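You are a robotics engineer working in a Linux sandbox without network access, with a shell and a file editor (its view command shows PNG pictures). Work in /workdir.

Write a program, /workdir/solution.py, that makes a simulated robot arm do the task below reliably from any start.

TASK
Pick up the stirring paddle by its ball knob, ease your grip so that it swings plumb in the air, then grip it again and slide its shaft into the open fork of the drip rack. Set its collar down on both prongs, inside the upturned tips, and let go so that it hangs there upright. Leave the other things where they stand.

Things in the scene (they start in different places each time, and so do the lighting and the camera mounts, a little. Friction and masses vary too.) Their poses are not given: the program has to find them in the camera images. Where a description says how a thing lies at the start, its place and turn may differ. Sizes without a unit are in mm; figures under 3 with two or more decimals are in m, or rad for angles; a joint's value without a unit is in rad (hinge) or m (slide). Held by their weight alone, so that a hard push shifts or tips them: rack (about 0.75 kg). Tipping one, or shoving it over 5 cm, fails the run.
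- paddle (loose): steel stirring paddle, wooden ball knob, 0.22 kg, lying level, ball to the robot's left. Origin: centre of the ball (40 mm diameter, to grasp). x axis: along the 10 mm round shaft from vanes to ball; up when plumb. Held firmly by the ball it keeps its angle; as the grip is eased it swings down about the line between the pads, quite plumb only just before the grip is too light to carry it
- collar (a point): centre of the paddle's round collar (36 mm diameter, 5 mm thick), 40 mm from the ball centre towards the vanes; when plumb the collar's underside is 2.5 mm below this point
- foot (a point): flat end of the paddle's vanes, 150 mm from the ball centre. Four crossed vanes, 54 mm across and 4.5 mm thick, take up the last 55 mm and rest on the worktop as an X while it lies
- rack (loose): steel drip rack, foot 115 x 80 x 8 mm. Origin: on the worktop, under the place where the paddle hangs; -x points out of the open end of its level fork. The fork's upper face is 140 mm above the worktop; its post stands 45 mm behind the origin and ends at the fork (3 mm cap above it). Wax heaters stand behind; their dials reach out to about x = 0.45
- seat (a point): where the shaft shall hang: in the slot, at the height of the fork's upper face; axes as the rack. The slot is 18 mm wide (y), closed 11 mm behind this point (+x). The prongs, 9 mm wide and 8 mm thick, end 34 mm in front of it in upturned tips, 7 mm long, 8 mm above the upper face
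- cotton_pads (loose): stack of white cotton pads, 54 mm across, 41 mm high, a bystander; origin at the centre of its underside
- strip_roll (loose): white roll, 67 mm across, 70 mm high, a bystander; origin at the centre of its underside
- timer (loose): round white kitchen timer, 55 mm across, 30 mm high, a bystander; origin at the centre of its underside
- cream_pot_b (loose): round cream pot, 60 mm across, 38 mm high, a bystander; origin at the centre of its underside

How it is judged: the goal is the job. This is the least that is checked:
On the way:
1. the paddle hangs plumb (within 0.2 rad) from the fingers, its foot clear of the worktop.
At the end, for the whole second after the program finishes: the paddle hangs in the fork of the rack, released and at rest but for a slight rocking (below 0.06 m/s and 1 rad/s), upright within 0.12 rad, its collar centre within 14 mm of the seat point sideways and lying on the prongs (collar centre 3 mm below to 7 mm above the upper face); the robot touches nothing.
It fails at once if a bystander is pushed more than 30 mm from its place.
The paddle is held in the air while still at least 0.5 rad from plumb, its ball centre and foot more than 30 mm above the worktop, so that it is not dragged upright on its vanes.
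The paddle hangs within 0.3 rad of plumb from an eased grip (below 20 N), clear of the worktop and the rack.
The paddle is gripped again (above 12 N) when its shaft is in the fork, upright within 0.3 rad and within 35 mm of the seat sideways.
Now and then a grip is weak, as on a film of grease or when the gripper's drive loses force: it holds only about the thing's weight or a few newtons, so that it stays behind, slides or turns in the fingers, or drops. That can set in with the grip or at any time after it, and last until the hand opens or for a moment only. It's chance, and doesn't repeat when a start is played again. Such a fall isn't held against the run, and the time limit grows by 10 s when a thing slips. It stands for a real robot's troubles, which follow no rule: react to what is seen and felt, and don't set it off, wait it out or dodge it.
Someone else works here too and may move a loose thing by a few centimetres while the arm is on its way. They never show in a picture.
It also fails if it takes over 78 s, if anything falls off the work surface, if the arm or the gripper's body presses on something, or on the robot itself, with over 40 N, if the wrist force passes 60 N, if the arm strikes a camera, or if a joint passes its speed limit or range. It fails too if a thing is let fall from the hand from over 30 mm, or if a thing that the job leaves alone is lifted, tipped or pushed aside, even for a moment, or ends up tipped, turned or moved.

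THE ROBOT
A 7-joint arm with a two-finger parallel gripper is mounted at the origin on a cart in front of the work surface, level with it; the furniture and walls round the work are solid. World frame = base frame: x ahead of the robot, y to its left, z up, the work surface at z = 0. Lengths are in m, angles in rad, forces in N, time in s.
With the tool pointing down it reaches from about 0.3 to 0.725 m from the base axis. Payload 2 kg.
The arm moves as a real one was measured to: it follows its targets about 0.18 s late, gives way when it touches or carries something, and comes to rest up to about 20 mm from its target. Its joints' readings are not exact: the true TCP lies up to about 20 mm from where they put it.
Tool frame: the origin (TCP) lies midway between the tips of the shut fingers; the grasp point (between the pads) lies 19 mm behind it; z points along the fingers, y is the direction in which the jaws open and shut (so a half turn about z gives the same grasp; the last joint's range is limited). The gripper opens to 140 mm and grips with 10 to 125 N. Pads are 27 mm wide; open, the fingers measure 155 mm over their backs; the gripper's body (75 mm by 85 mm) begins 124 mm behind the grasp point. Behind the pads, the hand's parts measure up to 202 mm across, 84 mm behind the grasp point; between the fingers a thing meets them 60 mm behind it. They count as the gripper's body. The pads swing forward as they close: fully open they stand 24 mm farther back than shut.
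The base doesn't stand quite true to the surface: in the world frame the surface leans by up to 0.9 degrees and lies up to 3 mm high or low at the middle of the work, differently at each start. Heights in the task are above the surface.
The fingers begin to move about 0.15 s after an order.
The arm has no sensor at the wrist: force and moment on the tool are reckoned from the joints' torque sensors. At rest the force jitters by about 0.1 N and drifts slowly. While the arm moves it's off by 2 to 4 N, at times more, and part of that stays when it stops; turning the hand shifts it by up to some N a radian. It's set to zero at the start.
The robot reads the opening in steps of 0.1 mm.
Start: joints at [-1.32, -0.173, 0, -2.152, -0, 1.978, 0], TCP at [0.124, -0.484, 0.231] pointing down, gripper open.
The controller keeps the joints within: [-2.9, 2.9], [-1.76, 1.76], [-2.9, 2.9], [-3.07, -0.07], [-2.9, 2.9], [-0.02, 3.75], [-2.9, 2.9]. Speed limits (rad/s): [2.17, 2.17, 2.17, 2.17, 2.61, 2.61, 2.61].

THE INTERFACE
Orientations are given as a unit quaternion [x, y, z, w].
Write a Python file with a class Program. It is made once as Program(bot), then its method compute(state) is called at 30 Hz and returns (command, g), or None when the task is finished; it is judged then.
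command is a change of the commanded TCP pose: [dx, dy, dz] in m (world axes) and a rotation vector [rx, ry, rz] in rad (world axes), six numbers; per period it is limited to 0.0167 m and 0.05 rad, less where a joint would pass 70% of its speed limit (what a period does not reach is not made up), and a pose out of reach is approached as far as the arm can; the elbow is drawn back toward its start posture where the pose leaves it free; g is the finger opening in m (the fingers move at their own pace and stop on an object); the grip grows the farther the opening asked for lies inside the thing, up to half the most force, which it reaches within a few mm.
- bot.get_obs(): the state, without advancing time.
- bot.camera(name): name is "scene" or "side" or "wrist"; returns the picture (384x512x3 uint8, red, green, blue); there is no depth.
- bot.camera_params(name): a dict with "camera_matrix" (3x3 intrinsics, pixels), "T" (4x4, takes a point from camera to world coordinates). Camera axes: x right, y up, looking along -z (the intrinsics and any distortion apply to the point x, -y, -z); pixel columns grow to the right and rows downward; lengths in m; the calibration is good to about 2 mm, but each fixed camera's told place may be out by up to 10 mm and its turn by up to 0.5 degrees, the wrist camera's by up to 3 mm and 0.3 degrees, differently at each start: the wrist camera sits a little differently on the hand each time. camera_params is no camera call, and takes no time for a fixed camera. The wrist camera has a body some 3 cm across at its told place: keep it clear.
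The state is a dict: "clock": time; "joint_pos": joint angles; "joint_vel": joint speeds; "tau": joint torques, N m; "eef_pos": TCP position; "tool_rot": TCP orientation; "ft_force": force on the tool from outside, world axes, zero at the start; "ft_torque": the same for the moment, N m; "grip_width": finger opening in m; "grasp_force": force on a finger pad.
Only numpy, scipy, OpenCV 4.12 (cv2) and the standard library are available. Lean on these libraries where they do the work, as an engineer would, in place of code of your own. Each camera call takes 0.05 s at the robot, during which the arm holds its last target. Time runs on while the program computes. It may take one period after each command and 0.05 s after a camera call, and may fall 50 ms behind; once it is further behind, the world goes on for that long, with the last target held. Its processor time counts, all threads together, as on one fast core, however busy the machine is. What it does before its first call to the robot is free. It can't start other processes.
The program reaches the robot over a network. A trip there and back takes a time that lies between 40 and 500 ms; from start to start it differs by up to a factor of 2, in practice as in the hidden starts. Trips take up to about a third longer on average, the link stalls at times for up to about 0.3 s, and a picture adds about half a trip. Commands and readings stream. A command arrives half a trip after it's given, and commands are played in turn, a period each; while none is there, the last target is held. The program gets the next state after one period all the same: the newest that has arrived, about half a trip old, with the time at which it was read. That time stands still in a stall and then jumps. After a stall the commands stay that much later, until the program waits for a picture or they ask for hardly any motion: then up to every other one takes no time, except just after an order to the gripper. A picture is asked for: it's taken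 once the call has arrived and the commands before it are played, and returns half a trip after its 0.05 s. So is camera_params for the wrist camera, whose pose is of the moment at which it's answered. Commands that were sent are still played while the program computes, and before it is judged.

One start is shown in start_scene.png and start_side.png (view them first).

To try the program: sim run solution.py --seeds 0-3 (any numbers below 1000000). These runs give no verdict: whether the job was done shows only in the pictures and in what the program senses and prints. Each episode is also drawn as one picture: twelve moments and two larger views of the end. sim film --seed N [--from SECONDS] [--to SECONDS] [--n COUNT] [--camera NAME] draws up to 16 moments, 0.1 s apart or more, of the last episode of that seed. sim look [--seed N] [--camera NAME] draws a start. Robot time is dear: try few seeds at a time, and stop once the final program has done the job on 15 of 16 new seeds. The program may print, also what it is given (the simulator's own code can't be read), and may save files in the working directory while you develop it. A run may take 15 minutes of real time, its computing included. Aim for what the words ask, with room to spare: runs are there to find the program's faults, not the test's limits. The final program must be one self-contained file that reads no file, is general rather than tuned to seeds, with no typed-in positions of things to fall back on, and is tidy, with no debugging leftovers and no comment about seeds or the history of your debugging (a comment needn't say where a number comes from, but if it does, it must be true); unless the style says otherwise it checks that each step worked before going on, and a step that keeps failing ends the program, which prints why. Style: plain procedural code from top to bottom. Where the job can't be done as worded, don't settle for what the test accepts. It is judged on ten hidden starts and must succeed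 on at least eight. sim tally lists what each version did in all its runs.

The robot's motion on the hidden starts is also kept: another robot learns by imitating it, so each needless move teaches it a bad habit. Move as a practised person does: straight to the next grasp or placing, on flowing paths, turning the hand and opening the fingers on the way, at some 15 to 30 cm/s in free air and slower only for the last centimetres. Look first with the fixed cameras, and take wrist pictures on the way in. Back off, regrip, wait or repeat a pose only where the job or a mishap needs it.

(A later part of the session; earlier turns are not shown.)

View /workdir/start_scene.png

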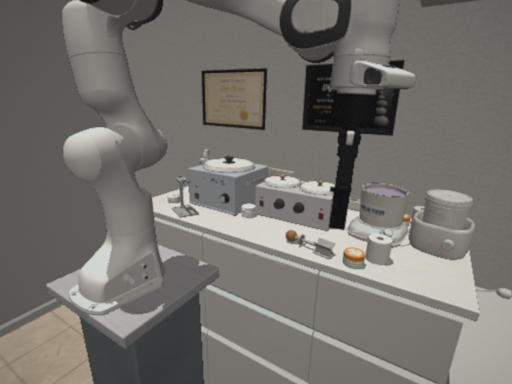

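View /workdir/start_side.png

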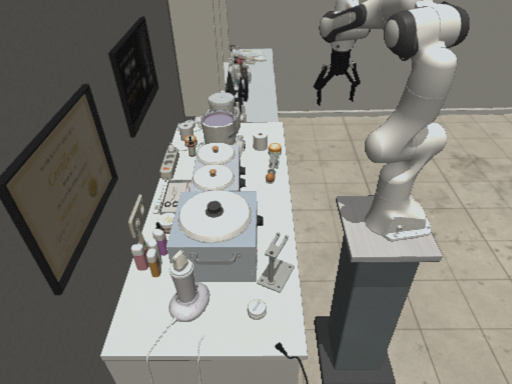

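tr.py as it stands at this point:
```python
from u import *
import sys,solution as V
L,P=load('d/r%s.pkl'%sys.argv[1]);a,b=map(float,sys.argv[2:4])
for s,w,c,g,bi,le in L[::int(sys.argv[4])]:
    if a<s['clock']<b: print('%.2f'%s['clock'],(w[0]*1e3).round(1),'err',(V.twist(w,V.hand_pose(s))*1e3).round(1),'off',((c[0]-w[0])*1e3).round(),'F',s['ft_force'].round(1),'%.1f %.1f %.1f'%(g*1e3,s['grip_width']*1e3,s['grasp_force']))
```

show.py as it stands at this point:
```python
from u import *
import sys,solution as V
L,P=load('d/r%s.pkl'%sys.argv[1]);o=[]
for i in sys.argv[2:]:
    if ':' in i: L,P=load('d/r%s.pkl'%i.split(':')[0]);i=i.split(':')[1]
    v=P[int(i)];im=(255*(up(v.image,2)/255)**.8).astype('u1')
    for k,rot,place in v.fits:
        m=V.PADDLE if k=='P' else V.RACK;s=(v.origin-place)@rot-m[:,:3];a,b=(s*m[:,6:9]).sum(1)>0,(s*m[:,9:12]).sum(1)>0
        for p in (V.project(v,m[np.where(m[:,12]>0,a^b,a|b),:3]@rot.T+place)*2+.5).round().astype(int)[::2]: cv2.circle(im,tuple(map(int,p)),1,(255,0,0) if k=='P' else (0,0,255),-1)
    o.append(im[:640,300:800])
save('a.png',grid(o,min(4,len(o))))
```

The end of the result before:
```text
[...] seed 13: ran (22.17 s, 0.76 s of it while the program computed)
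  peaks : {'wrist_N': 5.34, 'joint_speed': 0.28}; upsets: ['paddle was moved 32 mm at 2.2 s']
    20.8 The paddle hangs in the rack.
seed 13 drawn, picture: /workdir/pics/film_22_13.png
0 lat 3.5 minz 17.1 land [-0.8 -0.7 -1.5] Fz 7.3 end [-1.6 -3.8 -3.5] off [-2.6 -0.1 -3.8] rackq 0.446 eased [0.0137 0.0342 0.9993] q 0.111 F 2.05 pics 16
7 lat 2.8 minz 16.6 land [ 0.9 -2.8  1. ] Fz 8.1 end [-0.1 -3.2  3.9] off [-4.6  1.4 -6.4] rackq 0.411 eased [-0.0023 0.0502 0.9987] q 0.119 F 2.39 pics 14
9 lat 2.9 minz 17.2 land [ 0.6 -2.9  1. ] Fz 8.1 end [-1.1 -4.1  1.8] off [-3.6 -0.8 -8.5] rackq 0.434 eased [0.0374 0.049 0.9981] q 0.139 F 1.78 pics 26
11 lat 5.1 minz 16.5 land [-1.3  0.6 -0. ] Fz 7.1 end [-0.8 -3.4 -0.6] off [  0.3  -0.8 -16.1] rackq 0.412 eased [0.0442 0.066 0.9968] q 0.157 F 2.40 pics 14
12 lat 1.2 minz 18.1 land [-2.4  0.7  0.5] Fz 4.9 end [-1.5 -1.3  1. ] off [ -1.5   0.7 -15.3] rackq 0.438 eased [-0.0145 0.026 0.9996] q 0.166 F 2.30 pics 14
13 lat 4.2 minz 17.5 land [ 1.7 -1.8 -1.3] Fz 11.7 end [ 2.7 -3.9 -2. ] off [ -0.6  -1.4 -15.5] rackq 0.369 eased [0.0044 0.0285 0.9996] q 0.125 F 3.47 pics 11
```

```bash
cd /workdir; cat d/r9.txt d/r11.txt; python3 tr.py 11 14 21 3;  python3 tr.py 13 14 20 3; python3 show.py 9 2 3 6 7 8 9 10 13
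```

View /workdir/a.png

```text
0.04 afar [ 0.4629 -0.2514  0.0151]
0.04   heading [1.7403 0.3237]
0.04   rack_from_afar (array([0.4481, 0.2873, 0.14  ]), '1.599 q 0.304')
0.04 >> grasp
2.83 #2 ball [ 0.4405 -0.2858  0.0247] [0.0343 0.0174 0.0845]
2.83   heading [1.759  0.1325]
3.91 #3 ball None None
3.91 !! Mishap: the paddle is not where it was seen
4.92 #4 ball None None
4.92 afar [ 0.4369 -0.2705  0.02  ]
4.92   heading [1.689  0.3258]
4.92 >> grasp
8.49 >> lift
9.43 #7 ball [ 0.4181 -0.287   0.0745] [ 0.013  -0.0009 -0.0174]
9.43   inhand [-0.1422  0.2152  0.9662] q 0.074 F 61.50
11.03 !! Mishap: the grip was too weak to keep the paddle level
12.03 #8 ball [ 0.438  -0.2709  0.0261] [ 0.0126 -0.0004 -0.0188]
12.03   heading [1.8203 0.1014]
12.03 >> grasp
13.23 #9 ball None None
13.23 !! Mishap: the paddle is not where it was seen
14.23 #10 ball None None
14.23 afar [ 0.4367 -0.2542  0.02  ]
14.23   heading [1.7515 0.3166]
14.23 >> grasp
15.52 #13 ball [ 0.4381 -0.2715  0.0234] [ 0.0232 -0.0029  0.0208]
15.52   heading [1.809  0.1084]
17.62 >> lift
18.63 #14 ball [ 0.4153 -0.2719  0.0747] [-0.0028 -0.0008 -0.0116]
18.63   inhand [-0.1921  0.9811  0.0247] q 0.101 F 61.45
20.27 >> swing_plumb
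21.81 #15 ball [ 0.4027 -0.2414  0.17  ] [-0.004  -0.0009 -0.0112]
21.81   inhand [0.0497 0.1771 0.9829] q 0.087 F 7.18
22.45 #16 ball [ 0.4027 -0.2411  0.1707] [-0.0042 -0.0008 -0.0117]
22.45   inhand [0.0434 0.0942 0.9946] q 0.121 F 3.79
22.91 #17 ball [ 0.4025 -0.2413  0.1705] [-0.0042 -0.0008 -0.0116]
22.91   inhand [0.0423 0.0864 0.9954] q 0.121 F 2.88
23.35 #18 ball [ 0.4026 -0.2412  0.1707] [-0.0042 -0.0008 -0.0116]
23.35   inhand [0.0405 0.0799 0.996 ] q 0.125 F 2.34
23.77 #19 ball [ 0.4026 -0.2411  0.1703] [-0.0042 -0.0008 -0.0115]
23.77   inhand [0.0388 0.0632 0.9972] q 0.132 F 2.00
24.17 #20 ball [ 0.4027 -0.2412  0.1705] [-0.0042 -0.0008 -0.0115]
24.17   inhand [0.0374 0.049  0.9981] q 0.139 F 1.78
24.92 #21 ball [ 0.4027 -0.2416  0.1685] [-0.0039 -0.0009 -0.0096]
24.92   inhand [0.0378 0.0638 0.9972] q 0.126 F 58.34
27.39 >> enter_fork
27.57 #22 ball [0.4135 0.1912 0.2006] [-0.0038 -0.0009 -0.0088]
27.57   rack_from_wrist (array([0.4596, 0.2634, 0.1447]), '1.595 q 0.457')
27.57   OFFSET [-0.0715  0.0476  0.0134]
28.90 #23 ball [0.4596 0.2111 0.2038] [-0.0036 -0.0008 -0.0085]
28.90   rack_from_wrist (array([0.4596, 0.2617, 0.1443]), '1.589 q 0.434')
28.90   OFFSET [-0.0507  0.001   0.017 ]
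30.43 >> set_down
30.60 #24 ball [0.459  0.2592 0.203 ] [-0.003  -0.0008 -0.0064]
30.60   OFFSET [-0.0025  0.0007  0.0162]
32.00 >> let_go
33.42 #25 ball [0.4637 0.2607 0.1886] [0.0005 0.0066 0.0601]
33.42 !! The paddle hangs in the rack.
0.04 afar [ 0.4217 -0.2906  0.0131]
0.04   heading [1.3412 0.2201]
0.04   rack_from_afar (array([0.4344, 0.1455, 0.14  ]), '1.393 q 0.211')
0.04 >> grasp
2.77 #2 ball [ 0.4134 -0.3068  0.0149] [ 0.0238 -0.004   0.0876]
2.77   heading [1.3262 0.1606]
3.98 #3 ball [ 0.4121 -0.3044  0.0178] [-0.0044 -0.0001  0.017 ]
3.98   heading [1.3347 0.1159]
5.67 >> lift
6.57 #4 ball [ 0.4034 -0.3104  0.0745] [ 0.0014 -0.0007 -0.0171]
6.57   inhand [ 0.3011  0.9535 -0.011 ] q 0.087 F 61.42
7.59 >> swing_plumb
9.03 #5 ball [ 0.4055 -0.2702  0.1654] [ 0.0002 -0.0008 -0.0166]
9.03   inhand [0.0445 0.0766 0.9961] q 0.154 F 2.41
9.55 #6 ball [ 0.4055 -0.2701  0.1654] [ 0.0002 -0.0007 -0.0165]
9.55   inhand [0.0442 0.066  0.9968] q 0.157 F 2.40
9.95 #7 ball [ 0.4057 -0.2698  0.1652] [ 0.0003 -0.0008 -0.0164]
9.95   inhand [0.0482 0.022  0.9986] q 0.186 F 2.40
10.72 #8 ball [ 0.406  -0.2698  0.1648] [ 0.0003 -0.0008 -0.0158]
10.72   inhand [0.047  0.0339 0.9983] q 0.167 F 61.51
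12.57 >> enter_fork
12.75 #9 ball [0.4168 0.0487 0.2006] [ 0.0002 -0.0008 -0.0163]
12.75   rack_from_wrist (array([0.4319, 0.1404, 0.1388]), '1.350 q 0.412')
12.75   OFFSET [-0.0934 -0.006   0.0193]
14.96 #10 ball [0.4223 0.0887 0.2   ] [ 0.0003 -0.0008 -0.0161]
14.96   rack_from_wrist (array([0.4314, 0.1384, 0.1399]), '1.348 q 0.432')
14.96   OFFSET [-0.0504 -0.0022  0.0176]
16.38 #11 ball [0.4206 0.0881 0.1992] [ 0.0003 -0.0008 -0.0161]
16.38   rack_from_wrist (array([0.4312, 0.1384, 0.1401]), '1.352 q 0.431')
16.38   OFFSET [-0.0514 -0.0004  0.0166]
17.98 >> set_down
18.18 #12 ball [0.4308 0.1374 0.202 ] [ 0.0002 -0.0009 -0.0165]
18.18   OFFSET [-0.001   0.0002  0.0194]
19.43 >> let_go
21.26 #13 ball [0.4343 0.1369 0.1821] [-0.0002  0.0092  0.0547]
21.26 !! The paddle hangs in the rack.
14.05 [420.4  90.3 183. ] err [-5.1  1.4  1.7  5.1  1.4  0.6] off [11.  1.  8.] F [-0.9 -0.2 -2.2] 30.0 36.2 61.6
14.15 [420.4  90.3 183. ] err [-4.2 -0.1  1.8  4.3  2.1  0.5] off [13.  1.  8.] F [-0.5 -0.6 -1.6] 30.0 36.2 61.6
14.26 [420.4  90.3 183. ] err [-3.2 -1.3  1.9  2.6  2.5  0.8] off [13.  1.  7.] F [-0.3  0.3 -0.6] 30.0 36.2 61.6
14.35 [420.4  90.3 183. ] err [-2.2 -1.8  2.1  1.5  2.2  1. ] off [14.  1.  7.] F [-0.9  0.5 -1.1] 30.0 36.2 61.6
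14.46 [420.4  90.3 183. ] err [-0.4 -1.9  2.2  0.8 -0.5  1.1] off [14.  2.  7.] F [-1.2 -0.4 -0.4] 30.0 36.2 61.6
14.55 [420.4  90.3 183. ] err [ 0.8 -1.9  2.2  0.4 -2.2  1.2] off [14.  2.  6.] F [-0.8 -1.1 -0.4] 30.0 36.2 61.6
14.65 [420.4  90.3 183. ] err [ 1.5 -1.7  2.   0.1 -2.6  1.3] off [13.  2.  5.] F [-0.9 -0.5  0.2] 30.0 36.2 61.6
15.10 [420.1  89.4 183.6] err [ 1.7  0.7 -0.4  0.3  0.4  1.4] off [10. -1.  7.] F [-0.5 -0.5  0.8] 30.0 36.2 61.6
15.20 [419.7  88.4 184.3] err [ 2.   1.8 -1.2  0.4  0.7  1.5] off [ 7. -3.  5.] F [-0.4 -0.6  0.8] 30.0 36.2 61.6
15.30 [419.7  88.4 184.3] err [ 2.1  1.3 -1.1  0.2  0.6  1.3] off [ 6. -3.  4.] F [-0.3 -0.1  1. ] 30.0 36.2 61.6
15.40 [419.7  88.4 184.3] err [ 2.5 -0.7 -0.8 -0.2  0.1 -0.1] off [ 4. -3.  3.] F [-0.5 -0.1  1.1] 30.0 36.2 61.6
15.50 [419.7  88.4 184.3] err [ 3.  -2.9 -0.5 -0.  -0.3 -1.9] off [ 3. -3.  3.] F [-1.   0.1  0.2] 30.0 36.2 61.6
15.60 [419.7  88.4 184.3] err [ 3.2 -3.8 -0.3  0.6 -0.6 -2.1] off [ 2. -2.  3.] F [-0.5  0.2 -0.2] 30.0 36.2 61.6
15.71 [419.7  88.4 184.3] err [ 3.2 -3.5 -0.1  1.3 -0.8 -0.5] off [ 1. -1.  3.] F [-0.1  0.   0. ] 30.0 36.2 61.6
15.80 [419.7  88.4 184.3] err [ 3.  -2.8 -0.   1.8 -0.7 -0.2] off [ 0. -1.  3.] F [ 0.1 -0.7  0.3] 30.0 36.2 61.6
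15.90 [419.7  88.4 184.3] err [ 2.6 -1.9 -0.1  2.2 -0.3 -1.4] off [-0. -0.  2.] F [ 0.  -1.2  0.2] 30.0 36.2 61.6
15.99 [419.7  88.4 184.3] err [ 2.2 -1.1 -0.3  2.5  0.3 -2.9] off [-1. -0.  2.] F [ 0.  -0.8  0. ] 30.0 36.2 61.6
16.10 [419.7  88.4 184.3] err [ 1.6 -0.3 -0.6  2.6  1.1 -3.9] off [-1. -0.  2.] F [ 0.4 -0.6 -0.6] 30.0 36.2 61.6
16.20 [419.8  88.5 184.3] err [ 1.1  0.1 -0.8  2.4  1.7 -4.2] off [-2.  0.  2.] F [ 0.5 -0.9 -0.4] 30.0 36.2 61.6
16.58 [420.   89.5 184.3] err [ 0.1 -0.6 -1.3  1.5  2.8 -3. ] off [-1.  3.  3.] F [ 0.8 -0.8 -0.9] 30.0 36.2 61.6
16.70 [420.5  91.6 184.3] err [-0.3 -2.7 -1.3  1.3  2.7 -2.8] off [1. 4. 4.] F [ 0.7 -0.9 -0.8] 30.0 36.2 61.6
16.79 [421.1  94.6 184.4] err [-1.1 -5.2 -1.3  0.7  2.7 -1.7] off [3. 6. 5.] F [ 0.5 -1.5 -1.2] 30.0 36.2 61.6
16.89 [422.   98.3 184.4] err [-2.5 -6.7 -1.4  0.5  2.7  0.7] off [3. 6. 6.] F [-0.  -0.  -1.1] 30.0 36.2 61.6
17.00 [422.9 102.5 184.4] err [-4.2 -7.5 -1.4  0.8  2.9  1.7] off [5. 6. 6.] F [ 0.2 -0.1 -1.3] 30.0 36.2 61.6
17.09 [424.  107.2 184.5] err [-5.9 -9.  -1.4  1.3  3.1  1.6] off [6. 6. 7.] F [-0.2 -1.1 -1.4] 30.0 36.2 61.6
17.19 [425.  112.  184.5] err [ -7.3 -10.4  -1.    1.8   2.5   1.2] off [8. 6. 7.] F [-0.5 -3.  -1.6] 30.0 36.2 61.6
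17.28 [426.1 116.9 184.5] err [ -7.9 -11.9  -0.1   2.2   1.2   0.8] off [10.  6.  8.] F [-1.4 -3.  -2.2] 30.0 36.2 61.7
17.39 [427.2 121.6 184.5] err [ -7.1 -13.    1.3   1.7  -1.2  -0.1] off [12.  6.  8.] F [-1.  -2.8 -2.4] 30.0 36.2 61.7
17.48 [428.2 126.  184.5] err [ -6.5 -13.1   2.2   3.1  -2.1  -0.5] off [12.  6.  8.] F [ 0.1 -1.5 -3.4] 30.0 36.2 61.7
17.59 [429.  129.9 184.5] err [ -5.4 -11.4   2.8   4.8  -2.9  -0.8] off [12.  6.  7.] F [ 2.3 -1.2 -2. ] 30.0 36.2 61.7
17.69 [429.8 133.2 184.5] err [-4.1 -9.7  2.9  5.8 -3.6 -0.9] off [12.  6.  7.] F [ 2.6 -1.7 -1.8] 30.0 36.2 61.7
17.79 [430.3 135.6 184.5] err [-3.1 -7.8  2.6  6.1 -3.2 -0.9] off [13.  6.  7.] F [ 1.6 -0.2 -1.8] 30.0 36.2 61.7
17.89 [430.6 137.  184.5] err [-2.1 -5.3  2.1  5.9 -2.3 -0.8] off [13.  6.  6.] F [ 0.4 -1.2 -1.2] 30.0 36.2 61.7
17.98 [430.7 137.2 183.6] err [-1.2 -2.6  2.5  5.5 -1.4 -0.6] off [10.  5.  3.] F [ 1.1 -1.2 -1.5] 30.0 36.2 61.7
18.29 [430.6 137.2 180.8] err [0.6 2.6 4.  2.1 0.6 0.9] off [ 6.  4. -1.] F [ 1.1 -1.9 -2.4] 30.0 36.2 61.7
18.38 [430.6 137.2 178.1] err [0.7 2.7 6.5 1.6 1.1 1. ] off [ 6.  3. -1.] F [ 0.8 -2.  -2.3] 30.0 36.2 61.7
18.48 [430.6 137.2 175.9] err [0.3 2.3 7.3 0.  3.9 1. ] off [ 6.  3. -1.] F [ 0.5 -1.6 -1.4] 30.0 36.2 61.7
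18.54 [430.6 137.2 174. ] err [-0.2  2.   7.5 -1.5  7.2  1.1] off [ 6.  2. -1.] F [ 0.8 -1.5 -1.7] 30.0 36.2 61.7
18.54 [430.6 137.2 172.6] err [-0.2  2.   9.  -1.5  7.2  1.1] off [ 6.  2. -1.] F [ 0.8 -1.5 -1.7] 30.0 36.2 61.7
18.79 [430.6 137.2 171.2] err [-0.6  0.9  3.  -4.9 15.8  2.3] off [ 6.  2. -1.] F [ 0.7  0.8 -0.8] 30.0 36.2 61.7
18.88 [430.6 137.2 169.8] err [-0.5  0.7  3.2 -5.1 17.   2.4] off [ 6.  3. -1.] F [ 0.2  0.6 -0.3] 30.0 36.2 61.7
18.98 [430.6 137.2 168.4] err [-0.2  0.6  3.8 -5.1 16.4  2.7] off [ 6.  3. -1.] F [-0.2  0.7 -0. ] 30.0 36.2 61.7
19.08 [430.6 137.2 167. ] err [-0.2  0.6  4.2 -4.8 15.5  3. ] off [ 6.  3. -1.] F [-0.3  0.5 -0.4] 30.0 36.2 61.7
19.19 [430.6 137.2 165.6] err [-0.1  0.7  4.2 -3.9 14.3  3.3] off [ 6.  3. -1.] F [ 0.5  0.4 -0.3] 30.0 36.2 61.7
19.28 [430.6 137.2 164.2] err [-0.2  0.9  4.3 -2.9 13.3  3.4] off [ 6.  3. -1.] F [ 1.1  0.5 -0.7] 30.0 36.2 61.7
19.38 [430.6 137.2 162.8] err [-0.2  1.   4.3 -1.8 12.1  3.2] off [ 6.  2. -1.] F [ 0.5  0.6 -0.8] 30.0 36.2 61.7
19.48 [430.6 137.2 162.8] err [ 0.3  1.3  3.8 -0.6 10.   3. ] off [ 6.  2. -1.] F [0.2 0.9 0.8] 39.5 36.2 61.9
19.58 [430.6 137.2 162.8] err [1.2 1.5 3.7 0.6 6.9 2.5] off [ 6.  2. -1.] F [-0.   0.3  2.5] 42.9 36.2 61.8
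19.68 [430.6 137.2 162.8] err [2.  1.7 3.6 1.5 4.2 1.9] off [ 6.  2. -1.] F [-0.  -0.2  2.5] 75.0 36.2 61.9
19.79 [430.6 137.2 162.8] err [2.7 1.9 3.5 2.3 1.6 1.1] off [ 6.  2. -1.] F [-0.5 -0.9  3.3] 75.0 36.2 61.9
19.88 [430.6 137.2 162.8] err [2.8 2.  3.1 2.7 0.8 0.9] off [ 6.  2. -1.] F [ 0. -1.  2.] 75.0 39.3 4.3
19.98 [430.6 137.2 162.8] err [2.  1.8 2.1 2.3 2.1 0.9] off [ 6.  2. -1.] F [ 0.8 -1.2  0.8] 75.0 42.6 0.0
20.03 [430.6 137.2 167.9] err [ 1.6  1.6 -3.7  2.   2.6  0.8] off [5. 1. 8.] F [ 0.9 -1.5  0.9] 75.0 44.9 0.0
20.18 [430.6 137.2 180.9] err [ -1.1   1.3 -18.6   0.5   8.5   1.1] off [ 5. -1.  8.] F [-1.6 -1.6  3.3] 75.0 74.7 1.7
20.27 [430.6 137.2 197.8] err [ -1.4   1.7 -36.2  -0.1   8.    1.2] off [ 6. -2.  8.] F [ 0.  -0.4  0.3] 75.0 74.9 0.5
20.34 [430.6 137.2 214.6] err [ -1.4   1.7 -53.    0.2   8.1   0.9] off [ 6. -3.  8.] F [-0.  -0.1  0.1] 75.0 74.9 0.5
20.48 [430.6 137.2 227.6] err [ -1.2   1.6 -65.1   1.6   7.2   0. ] off [ 6. -3.  8.] F [-1.4 -0.4 -2.5] 75.0 74.9 1.0
20.58 [430.6 137.2 232.8] err [ -1.1   0.8 -65.4   1.2   7.7  -2.1] off [ 6. -4.  8.] F [-0.8 -0.7 -2.5] 75.0 74.9 0.0
20.68 [430.6 137.2 232.8] err [  3.7  -0.2 -51.    1.3  -2.1  -3.6] off [ 6. -4.  8.] F [-1.8 -0.1 -1. ] 75.0 74.9 0.0
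20.78 [430.6 137.2 232.8] err [  7.5  -1.1 -31.1   1.9 -10.5  -4.4] off [ 5. -4.  8.] F [ 0.1 -0.4  0.6] 75.0 74.9 0.0
20.88 [430.6 137.2 232.8] err [  9.4  -1.8 -12.4   2.5 -18.   -4.7] off [ 4. -3.  8.] F [-1.  -1.9  0.7] 75.0 74.9 0.0
14.10 [408.9 277.5 195.4] err [-11.8 -17.4  -4.4  -3.6  -1.3  -1.3] off [ 1. -1.  6.] F [ 1.   0.6 -1.5] 30.0 35.9 62.3
14.20 [408.9 277.5 195.4] err [ -7.7 -12.   -2.8  -2.8  -2.3  -1.2] off [ 1. -1.  6.] F [ 2.4  0.7 -2.2] 30.0 35.9 62.3
14.30 [408.9 277.5 195.4] err [-4.6 -6.9 -2.2 -1.6 -1.4 -0.6] off [ 1. -1.  6.] F [ 2.1 -0.2 -2. ] 30.0 35.9 62.3
14.40 [408.9 277.5 195.4] err [-2.9 -3.4 -2.7 -0.8  1.1  0.1] off [ 1. -1.  7.] F [ 2.8  2.1 -2.6] 30.0 35.9 62.3
14.50 [408.9 277.5 195.4] err [-2.1 -2.1 -3.3 -0.6  3.7  0.5] off [ 2. -1.  7.] F [ 3.   2.2 -3.7] 30.0 35.9 62.3
14.59 [408.9 277.5 195.4] err [-1.8 -2.  -3.3 -0.6  5.1  0.5] off [ 2. -1.  7.] F [ 3.3  1.9 -4.5] 30.0 35.9 62.3
14.70 [408.9 277.5 195.4] err [-1.6 -2.3 -2.9 -0.5  5.6  0.3] off [ 2. -0.  8.] F [ 3.5  1.4 -4.7] 30.0 35.9 62.3
14.80 [408.9 277.5 195.4] err [-1.4 -2.5 -2.4 -0.4  5.5  0.3] off [ 2. -0.  8.] F [ 3.3  1.  -4.1] 30.0 35.9 62.3
14.89 [408.9 277.5 195.4] err [-1.3 -2.4 -1.8 -0.5  5.   0.2] off [3. 0. 8.] F [ 2.6  1.4 -3.9] 30.0 35.9 62.3
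14.99 [408.9 277.5 195.4] err [-1.1 -2.1 -1.3 -0.5  4.4  0.2] off [3. 1. 9.] F [ 2.2  1.2 -4. ] 30.0 35.9 62.3
15.54 [409.2 278.  195.4] err [-0.5 -0.7  0.4 -0.1  2.1  0.4] off [3. 1. 9.] F [ 2.2  2.1 -3.4] 30.0 35.9 62.3
15.64 [410.2 279.5 195.3] err [-1.4 -2.1  0.5 -0.1  2.2  0.5] off [3. 2. 9.] F [ 2.2  1.9 -3.5] 30.0 35.9 62.3
15.75 [411.6 281.9 195.2] err [-2.7 -4.4  0.6 -0.3  2.   0.5] off [2. 3. 9.] F [ 2.4  1.9 -3.8] 30.0 35.9 62.3
15.84 [413.4 284.9 195.1] err [-4.3 -7.   0.8 -0.4  1.5  0.9] off [2. 4. 9.] F [ 2.5  1.9 -3.2] 30.0 35.9 62.3
15.94 [415.5 288.6 195. ] err [-6.  -9.   1.1 -0.3  0.8  2.2] off [1. 3. 8.] F [ 1.9  2.  -2.8] 30.0 35.9 62.3
16.04 [417.7 292.6 195. ] err [ -7.9 -10.    1.3  -0.1   0.1   4.4] off [1. 3. 8.] F [ 2.7  0.7 -3. ] 30.0 35.9 62.3
16.14 [420.  296.8 194.9] err [ -9.5 -10.6   1.3  -0.   -0.4   5.9] off [2. 3. 8.] F [ 2.1  0.3 -2.5] 30.0 35.9 62.3
16.24 [422.4 301.2 194.9] err [-10.5 -11.1   1.1   0.1  -0.6   6.5] off [2. 3. 8.] F [ 1.1  0.6 -2.5] 30.0 35.9 62.3
16.34 [424.7 305.5 194.8] err [-10.7 -11.8   0.7   0.3  -0.7   6.5] off [2. 3. 8.] F [ 1.2  0.1 -2.6] 30.0 35.9 62.3
16.43 [426.9 309.6 194.8] err [-10.5 -12.5   0.4   0.3  -0.8   6.2] off [3. 2. 8.] F [ 1.4  0.6 -1.6] 30.0 35.9 62.3
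16.54 [428.8 313.2 194.8] err [ -9.6 -11.9   0.1   0.6  -0.4   5.6] off [3. 2. 8.] F [ 2.2  0.6 -2. ] 30.0 35.9 62.3
16.63 [430.5 316.4 194.8] err [ -8.7 -11.3  -0.1   0.7  -0.1   5.2] off [3. 2. 8.] F [ 3.3  1.6 -1.8] 30.0 35.9 62.3
16.74 [431.7 318.8 194.8] err [-7.2 -9.4 -0.3  0.8  0.5  4.7] off [3. 2. 8.] F [ 3.5  1.4 -1.3] 30.0 35.9 62.3
16.84 [432.6 320.4 194.8] err [-5.7 -7.2 -0.5  0.8  1.   4.3] off [4. 2. 8.] F [ 2.3  2.2 -2. ] 30.0 35.9 62.3
16.94 [432.9 320.9 194.8] err [-3.9 -4.5 -0.7  0.8  1.6  3.9] off [4. 2. 8.] F [ 3.6  1.5 -1.5] 30.0 35.9 62.3
17.23 [432.9 320.9 192.9] err [0.  0.9 0.8 0.4 3.1 3. ] off [5. 2. 4.] F [ 2.6  1.8 -2. ] 30.0 35.9 62.3
17.32 [432.8 320.9 190.1] err [0.5 1.3 3.5 0.2 3.5 2.9] off [7. 4. 4.] F [ 2.3  2.2 -1.9] 30.0 35.9 62.3
17.43 [432.8 320.9 187.6] err [ 0.6  1.2  5.8 -0.1  3.9  2.6] off [7. 4. 4.] F [ 2.5  2.3 -1.3] 30.0 35.9 62.3
17.52 [432.8 320.9 185.6] err [ 0.5  0.8  6.5 -1.9  5.8  2. ] off [7. 4. 4.] F [ 2.3  2.3 -0.3] 30.0 35.9 62.3
17.63 [432.8 320.9 183.9] err [ 0.1  0.3  5.8 -4.6  9.3  1.5] off [7. 4. 4.] F [ 2.3  1.4 -0.7] 30.0 35.9 62.3
17.65 [432.8 320.9 182.5] err [ 0.   0.2  6.8 -5.   9.8  1.4] off [7. 4. 4.] F [ 2.1  1.5 -0.8] 30.0 35.9 62.3
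17.82 [432.8 320.9 181.1] err [-0.7 -0.4  4.5 -9.1 15.4  0.8] off [7. 4. 4.] F [ 1.2  0.9 -1.2] 30.0 35.9 62.3
17.93 [432.8 320.9 179.7] err [ -0.8  -0.5   4.6 -10.3  16.9   0.6] off [7. 4. 4.] F [ 1.2  1.4 -0.5] 30.0 35.9 62.3
18.02 [432.8 320.9 178.3] err [ -0.5  -0.3   5.2 -10.2  16.8   0.5] off [7. 4. 4.] F [ 0.6  1.3 -0.5] 30.0 35.9 62.3
18.06 [432.8 320.9 176.9] err [ -0.4  -0.2   6.4 -10.1  16.5   0.5] off [7. 4. 4.] F [0.7 1.5 0.1] 30.0 35.9 62.3
18.23 [432.8 320.9 175.5] err [ 0.6  0.5  6.3 -8.7 14.3  0.3] off [7. 4. 5.] F [ 0.4  1.1 -0.3] 30.0 35.9 62.3
18.32 [432.8 320.9 174.1] err [ 0.8  0.7  6.4 -8.  13.1  0.2] off [7. 4. 5.] F [ 0.6  1.6 -0.6] 30.0 35.9 62.3
18.43 [432.8 320.9 172.7] err [ 0.8  0.7  6.6 -7.7 12.4  0.2] off [7. 4. 6.] F [ 0.7  1.6 -1. ] 30.0 35.9 62.3
18.52 [432.8 320.9 171.3] err [ 0.8  0.8  6.9 -7.3 11.7  0.2] off [7. 4. 6.] F [ 1.   1.1 -1.2] 30.0 35.9 62.3
18.62 [432.8 320.9 169.9] err [ 1.1  0.9  7.3 -6.3 10.   0.2] off [7. 4. 6.] F [ 1.3  1.5 -1. ] 30.0 35.9 62.3
18.73 [432.8 320.9 168.5] err [ 1.3  1.1  7.6 -5.3  8.3  0.2] off [7. 3. 6.] F [ 1.7  0.9 -1.2] 30.0 35.9 62.3
18.83 [432.8 320.9 167.1] err [ 1.9  1.5  8.6 -4.   6.1  0.1] off [7. 3. 6.] F [1.1 0.8 0.4] 30.0 35.9 62.5
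18.93 [432.8 320.9 165.7] err [ 2.5  2.   9.9 -2.6  4.   0.1] off [6. 3. 6.] F [1.3 1.1 1.3] 30.0 35.9 62.5
19.02 [432.8 320.9 164.3] err [ 3.2  2.4 11.3 -1.3  2.   0. ] off [6. 3. 6.] F [1.3 0.2 2.3] 30.0 35.9 62.5
19.12 [432.8 320.9 164.3] err [ 3.7  2.8 11.2 -0.2  0.2 -0. ] off [6. 3. 6.] F [ 1.  -0.2  3. ] 39.4 35.9 62.6
19.23 [432.8 320.9 164.3] err [ 4.2  3.1 11.1  0.9 -1.4 -0.1] off [6. 3. 6.] F [ 0.9 -0.   4.5] 42.8 35.9 62.8
19.32 [432.8 320.9 164.3] err [ 4.5  3.4 11.1  1.7 -2.6 -0.2] off [6. 3. 6.] F [ 0.8 -0.1  5.5] 75.0 35.9 62.9
19.43 [432.8 320.9 164.3] err [ 4.8  3.5 11.   2.3 -3.5 -0.2] off [6. 3. 6.] F [0.6 0.1 5.6] 75.0 35.9 62.9
19.52 [432.8 320.9 164.3] err [ 4.8  3.4 10.5  2.6 -4.1 -0.2] off [6. 3. 6.] F [1.3 0.6 6. ] 75.0 39.3 5.1
19.62 [432.8 320.9 164.3] err [ 3.8  2.8  8.3  1.8 -3.1 -0. ] off [6. 3. 6.] F [2.3 1.9 0.7] 75.0 42.8 0.0
19.73 [432.8 320.9 169.5] err [ 2.6  1.9  0.4  0.7 -1.7 -0. ] off [ 3.  1. 12.] F [2.7 2.  0.5] 75.0 58.1 0.0
19.82 [432.8 320.9 182.4] err [  2.    1.4 -13.8   0.1  -0.9  -0.1] off [ 2.  2. 12.] F [2.  1.6 1.2] 75.0 74.8 0.0
19.93 [432.8 320.9 199.3] err [  2.    1.3 -30.8   0.   -0.8  -0.2] off [ 2.  1. 11.] F [2.1 1.4 1.5] 75.0 74.9 0.0
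```

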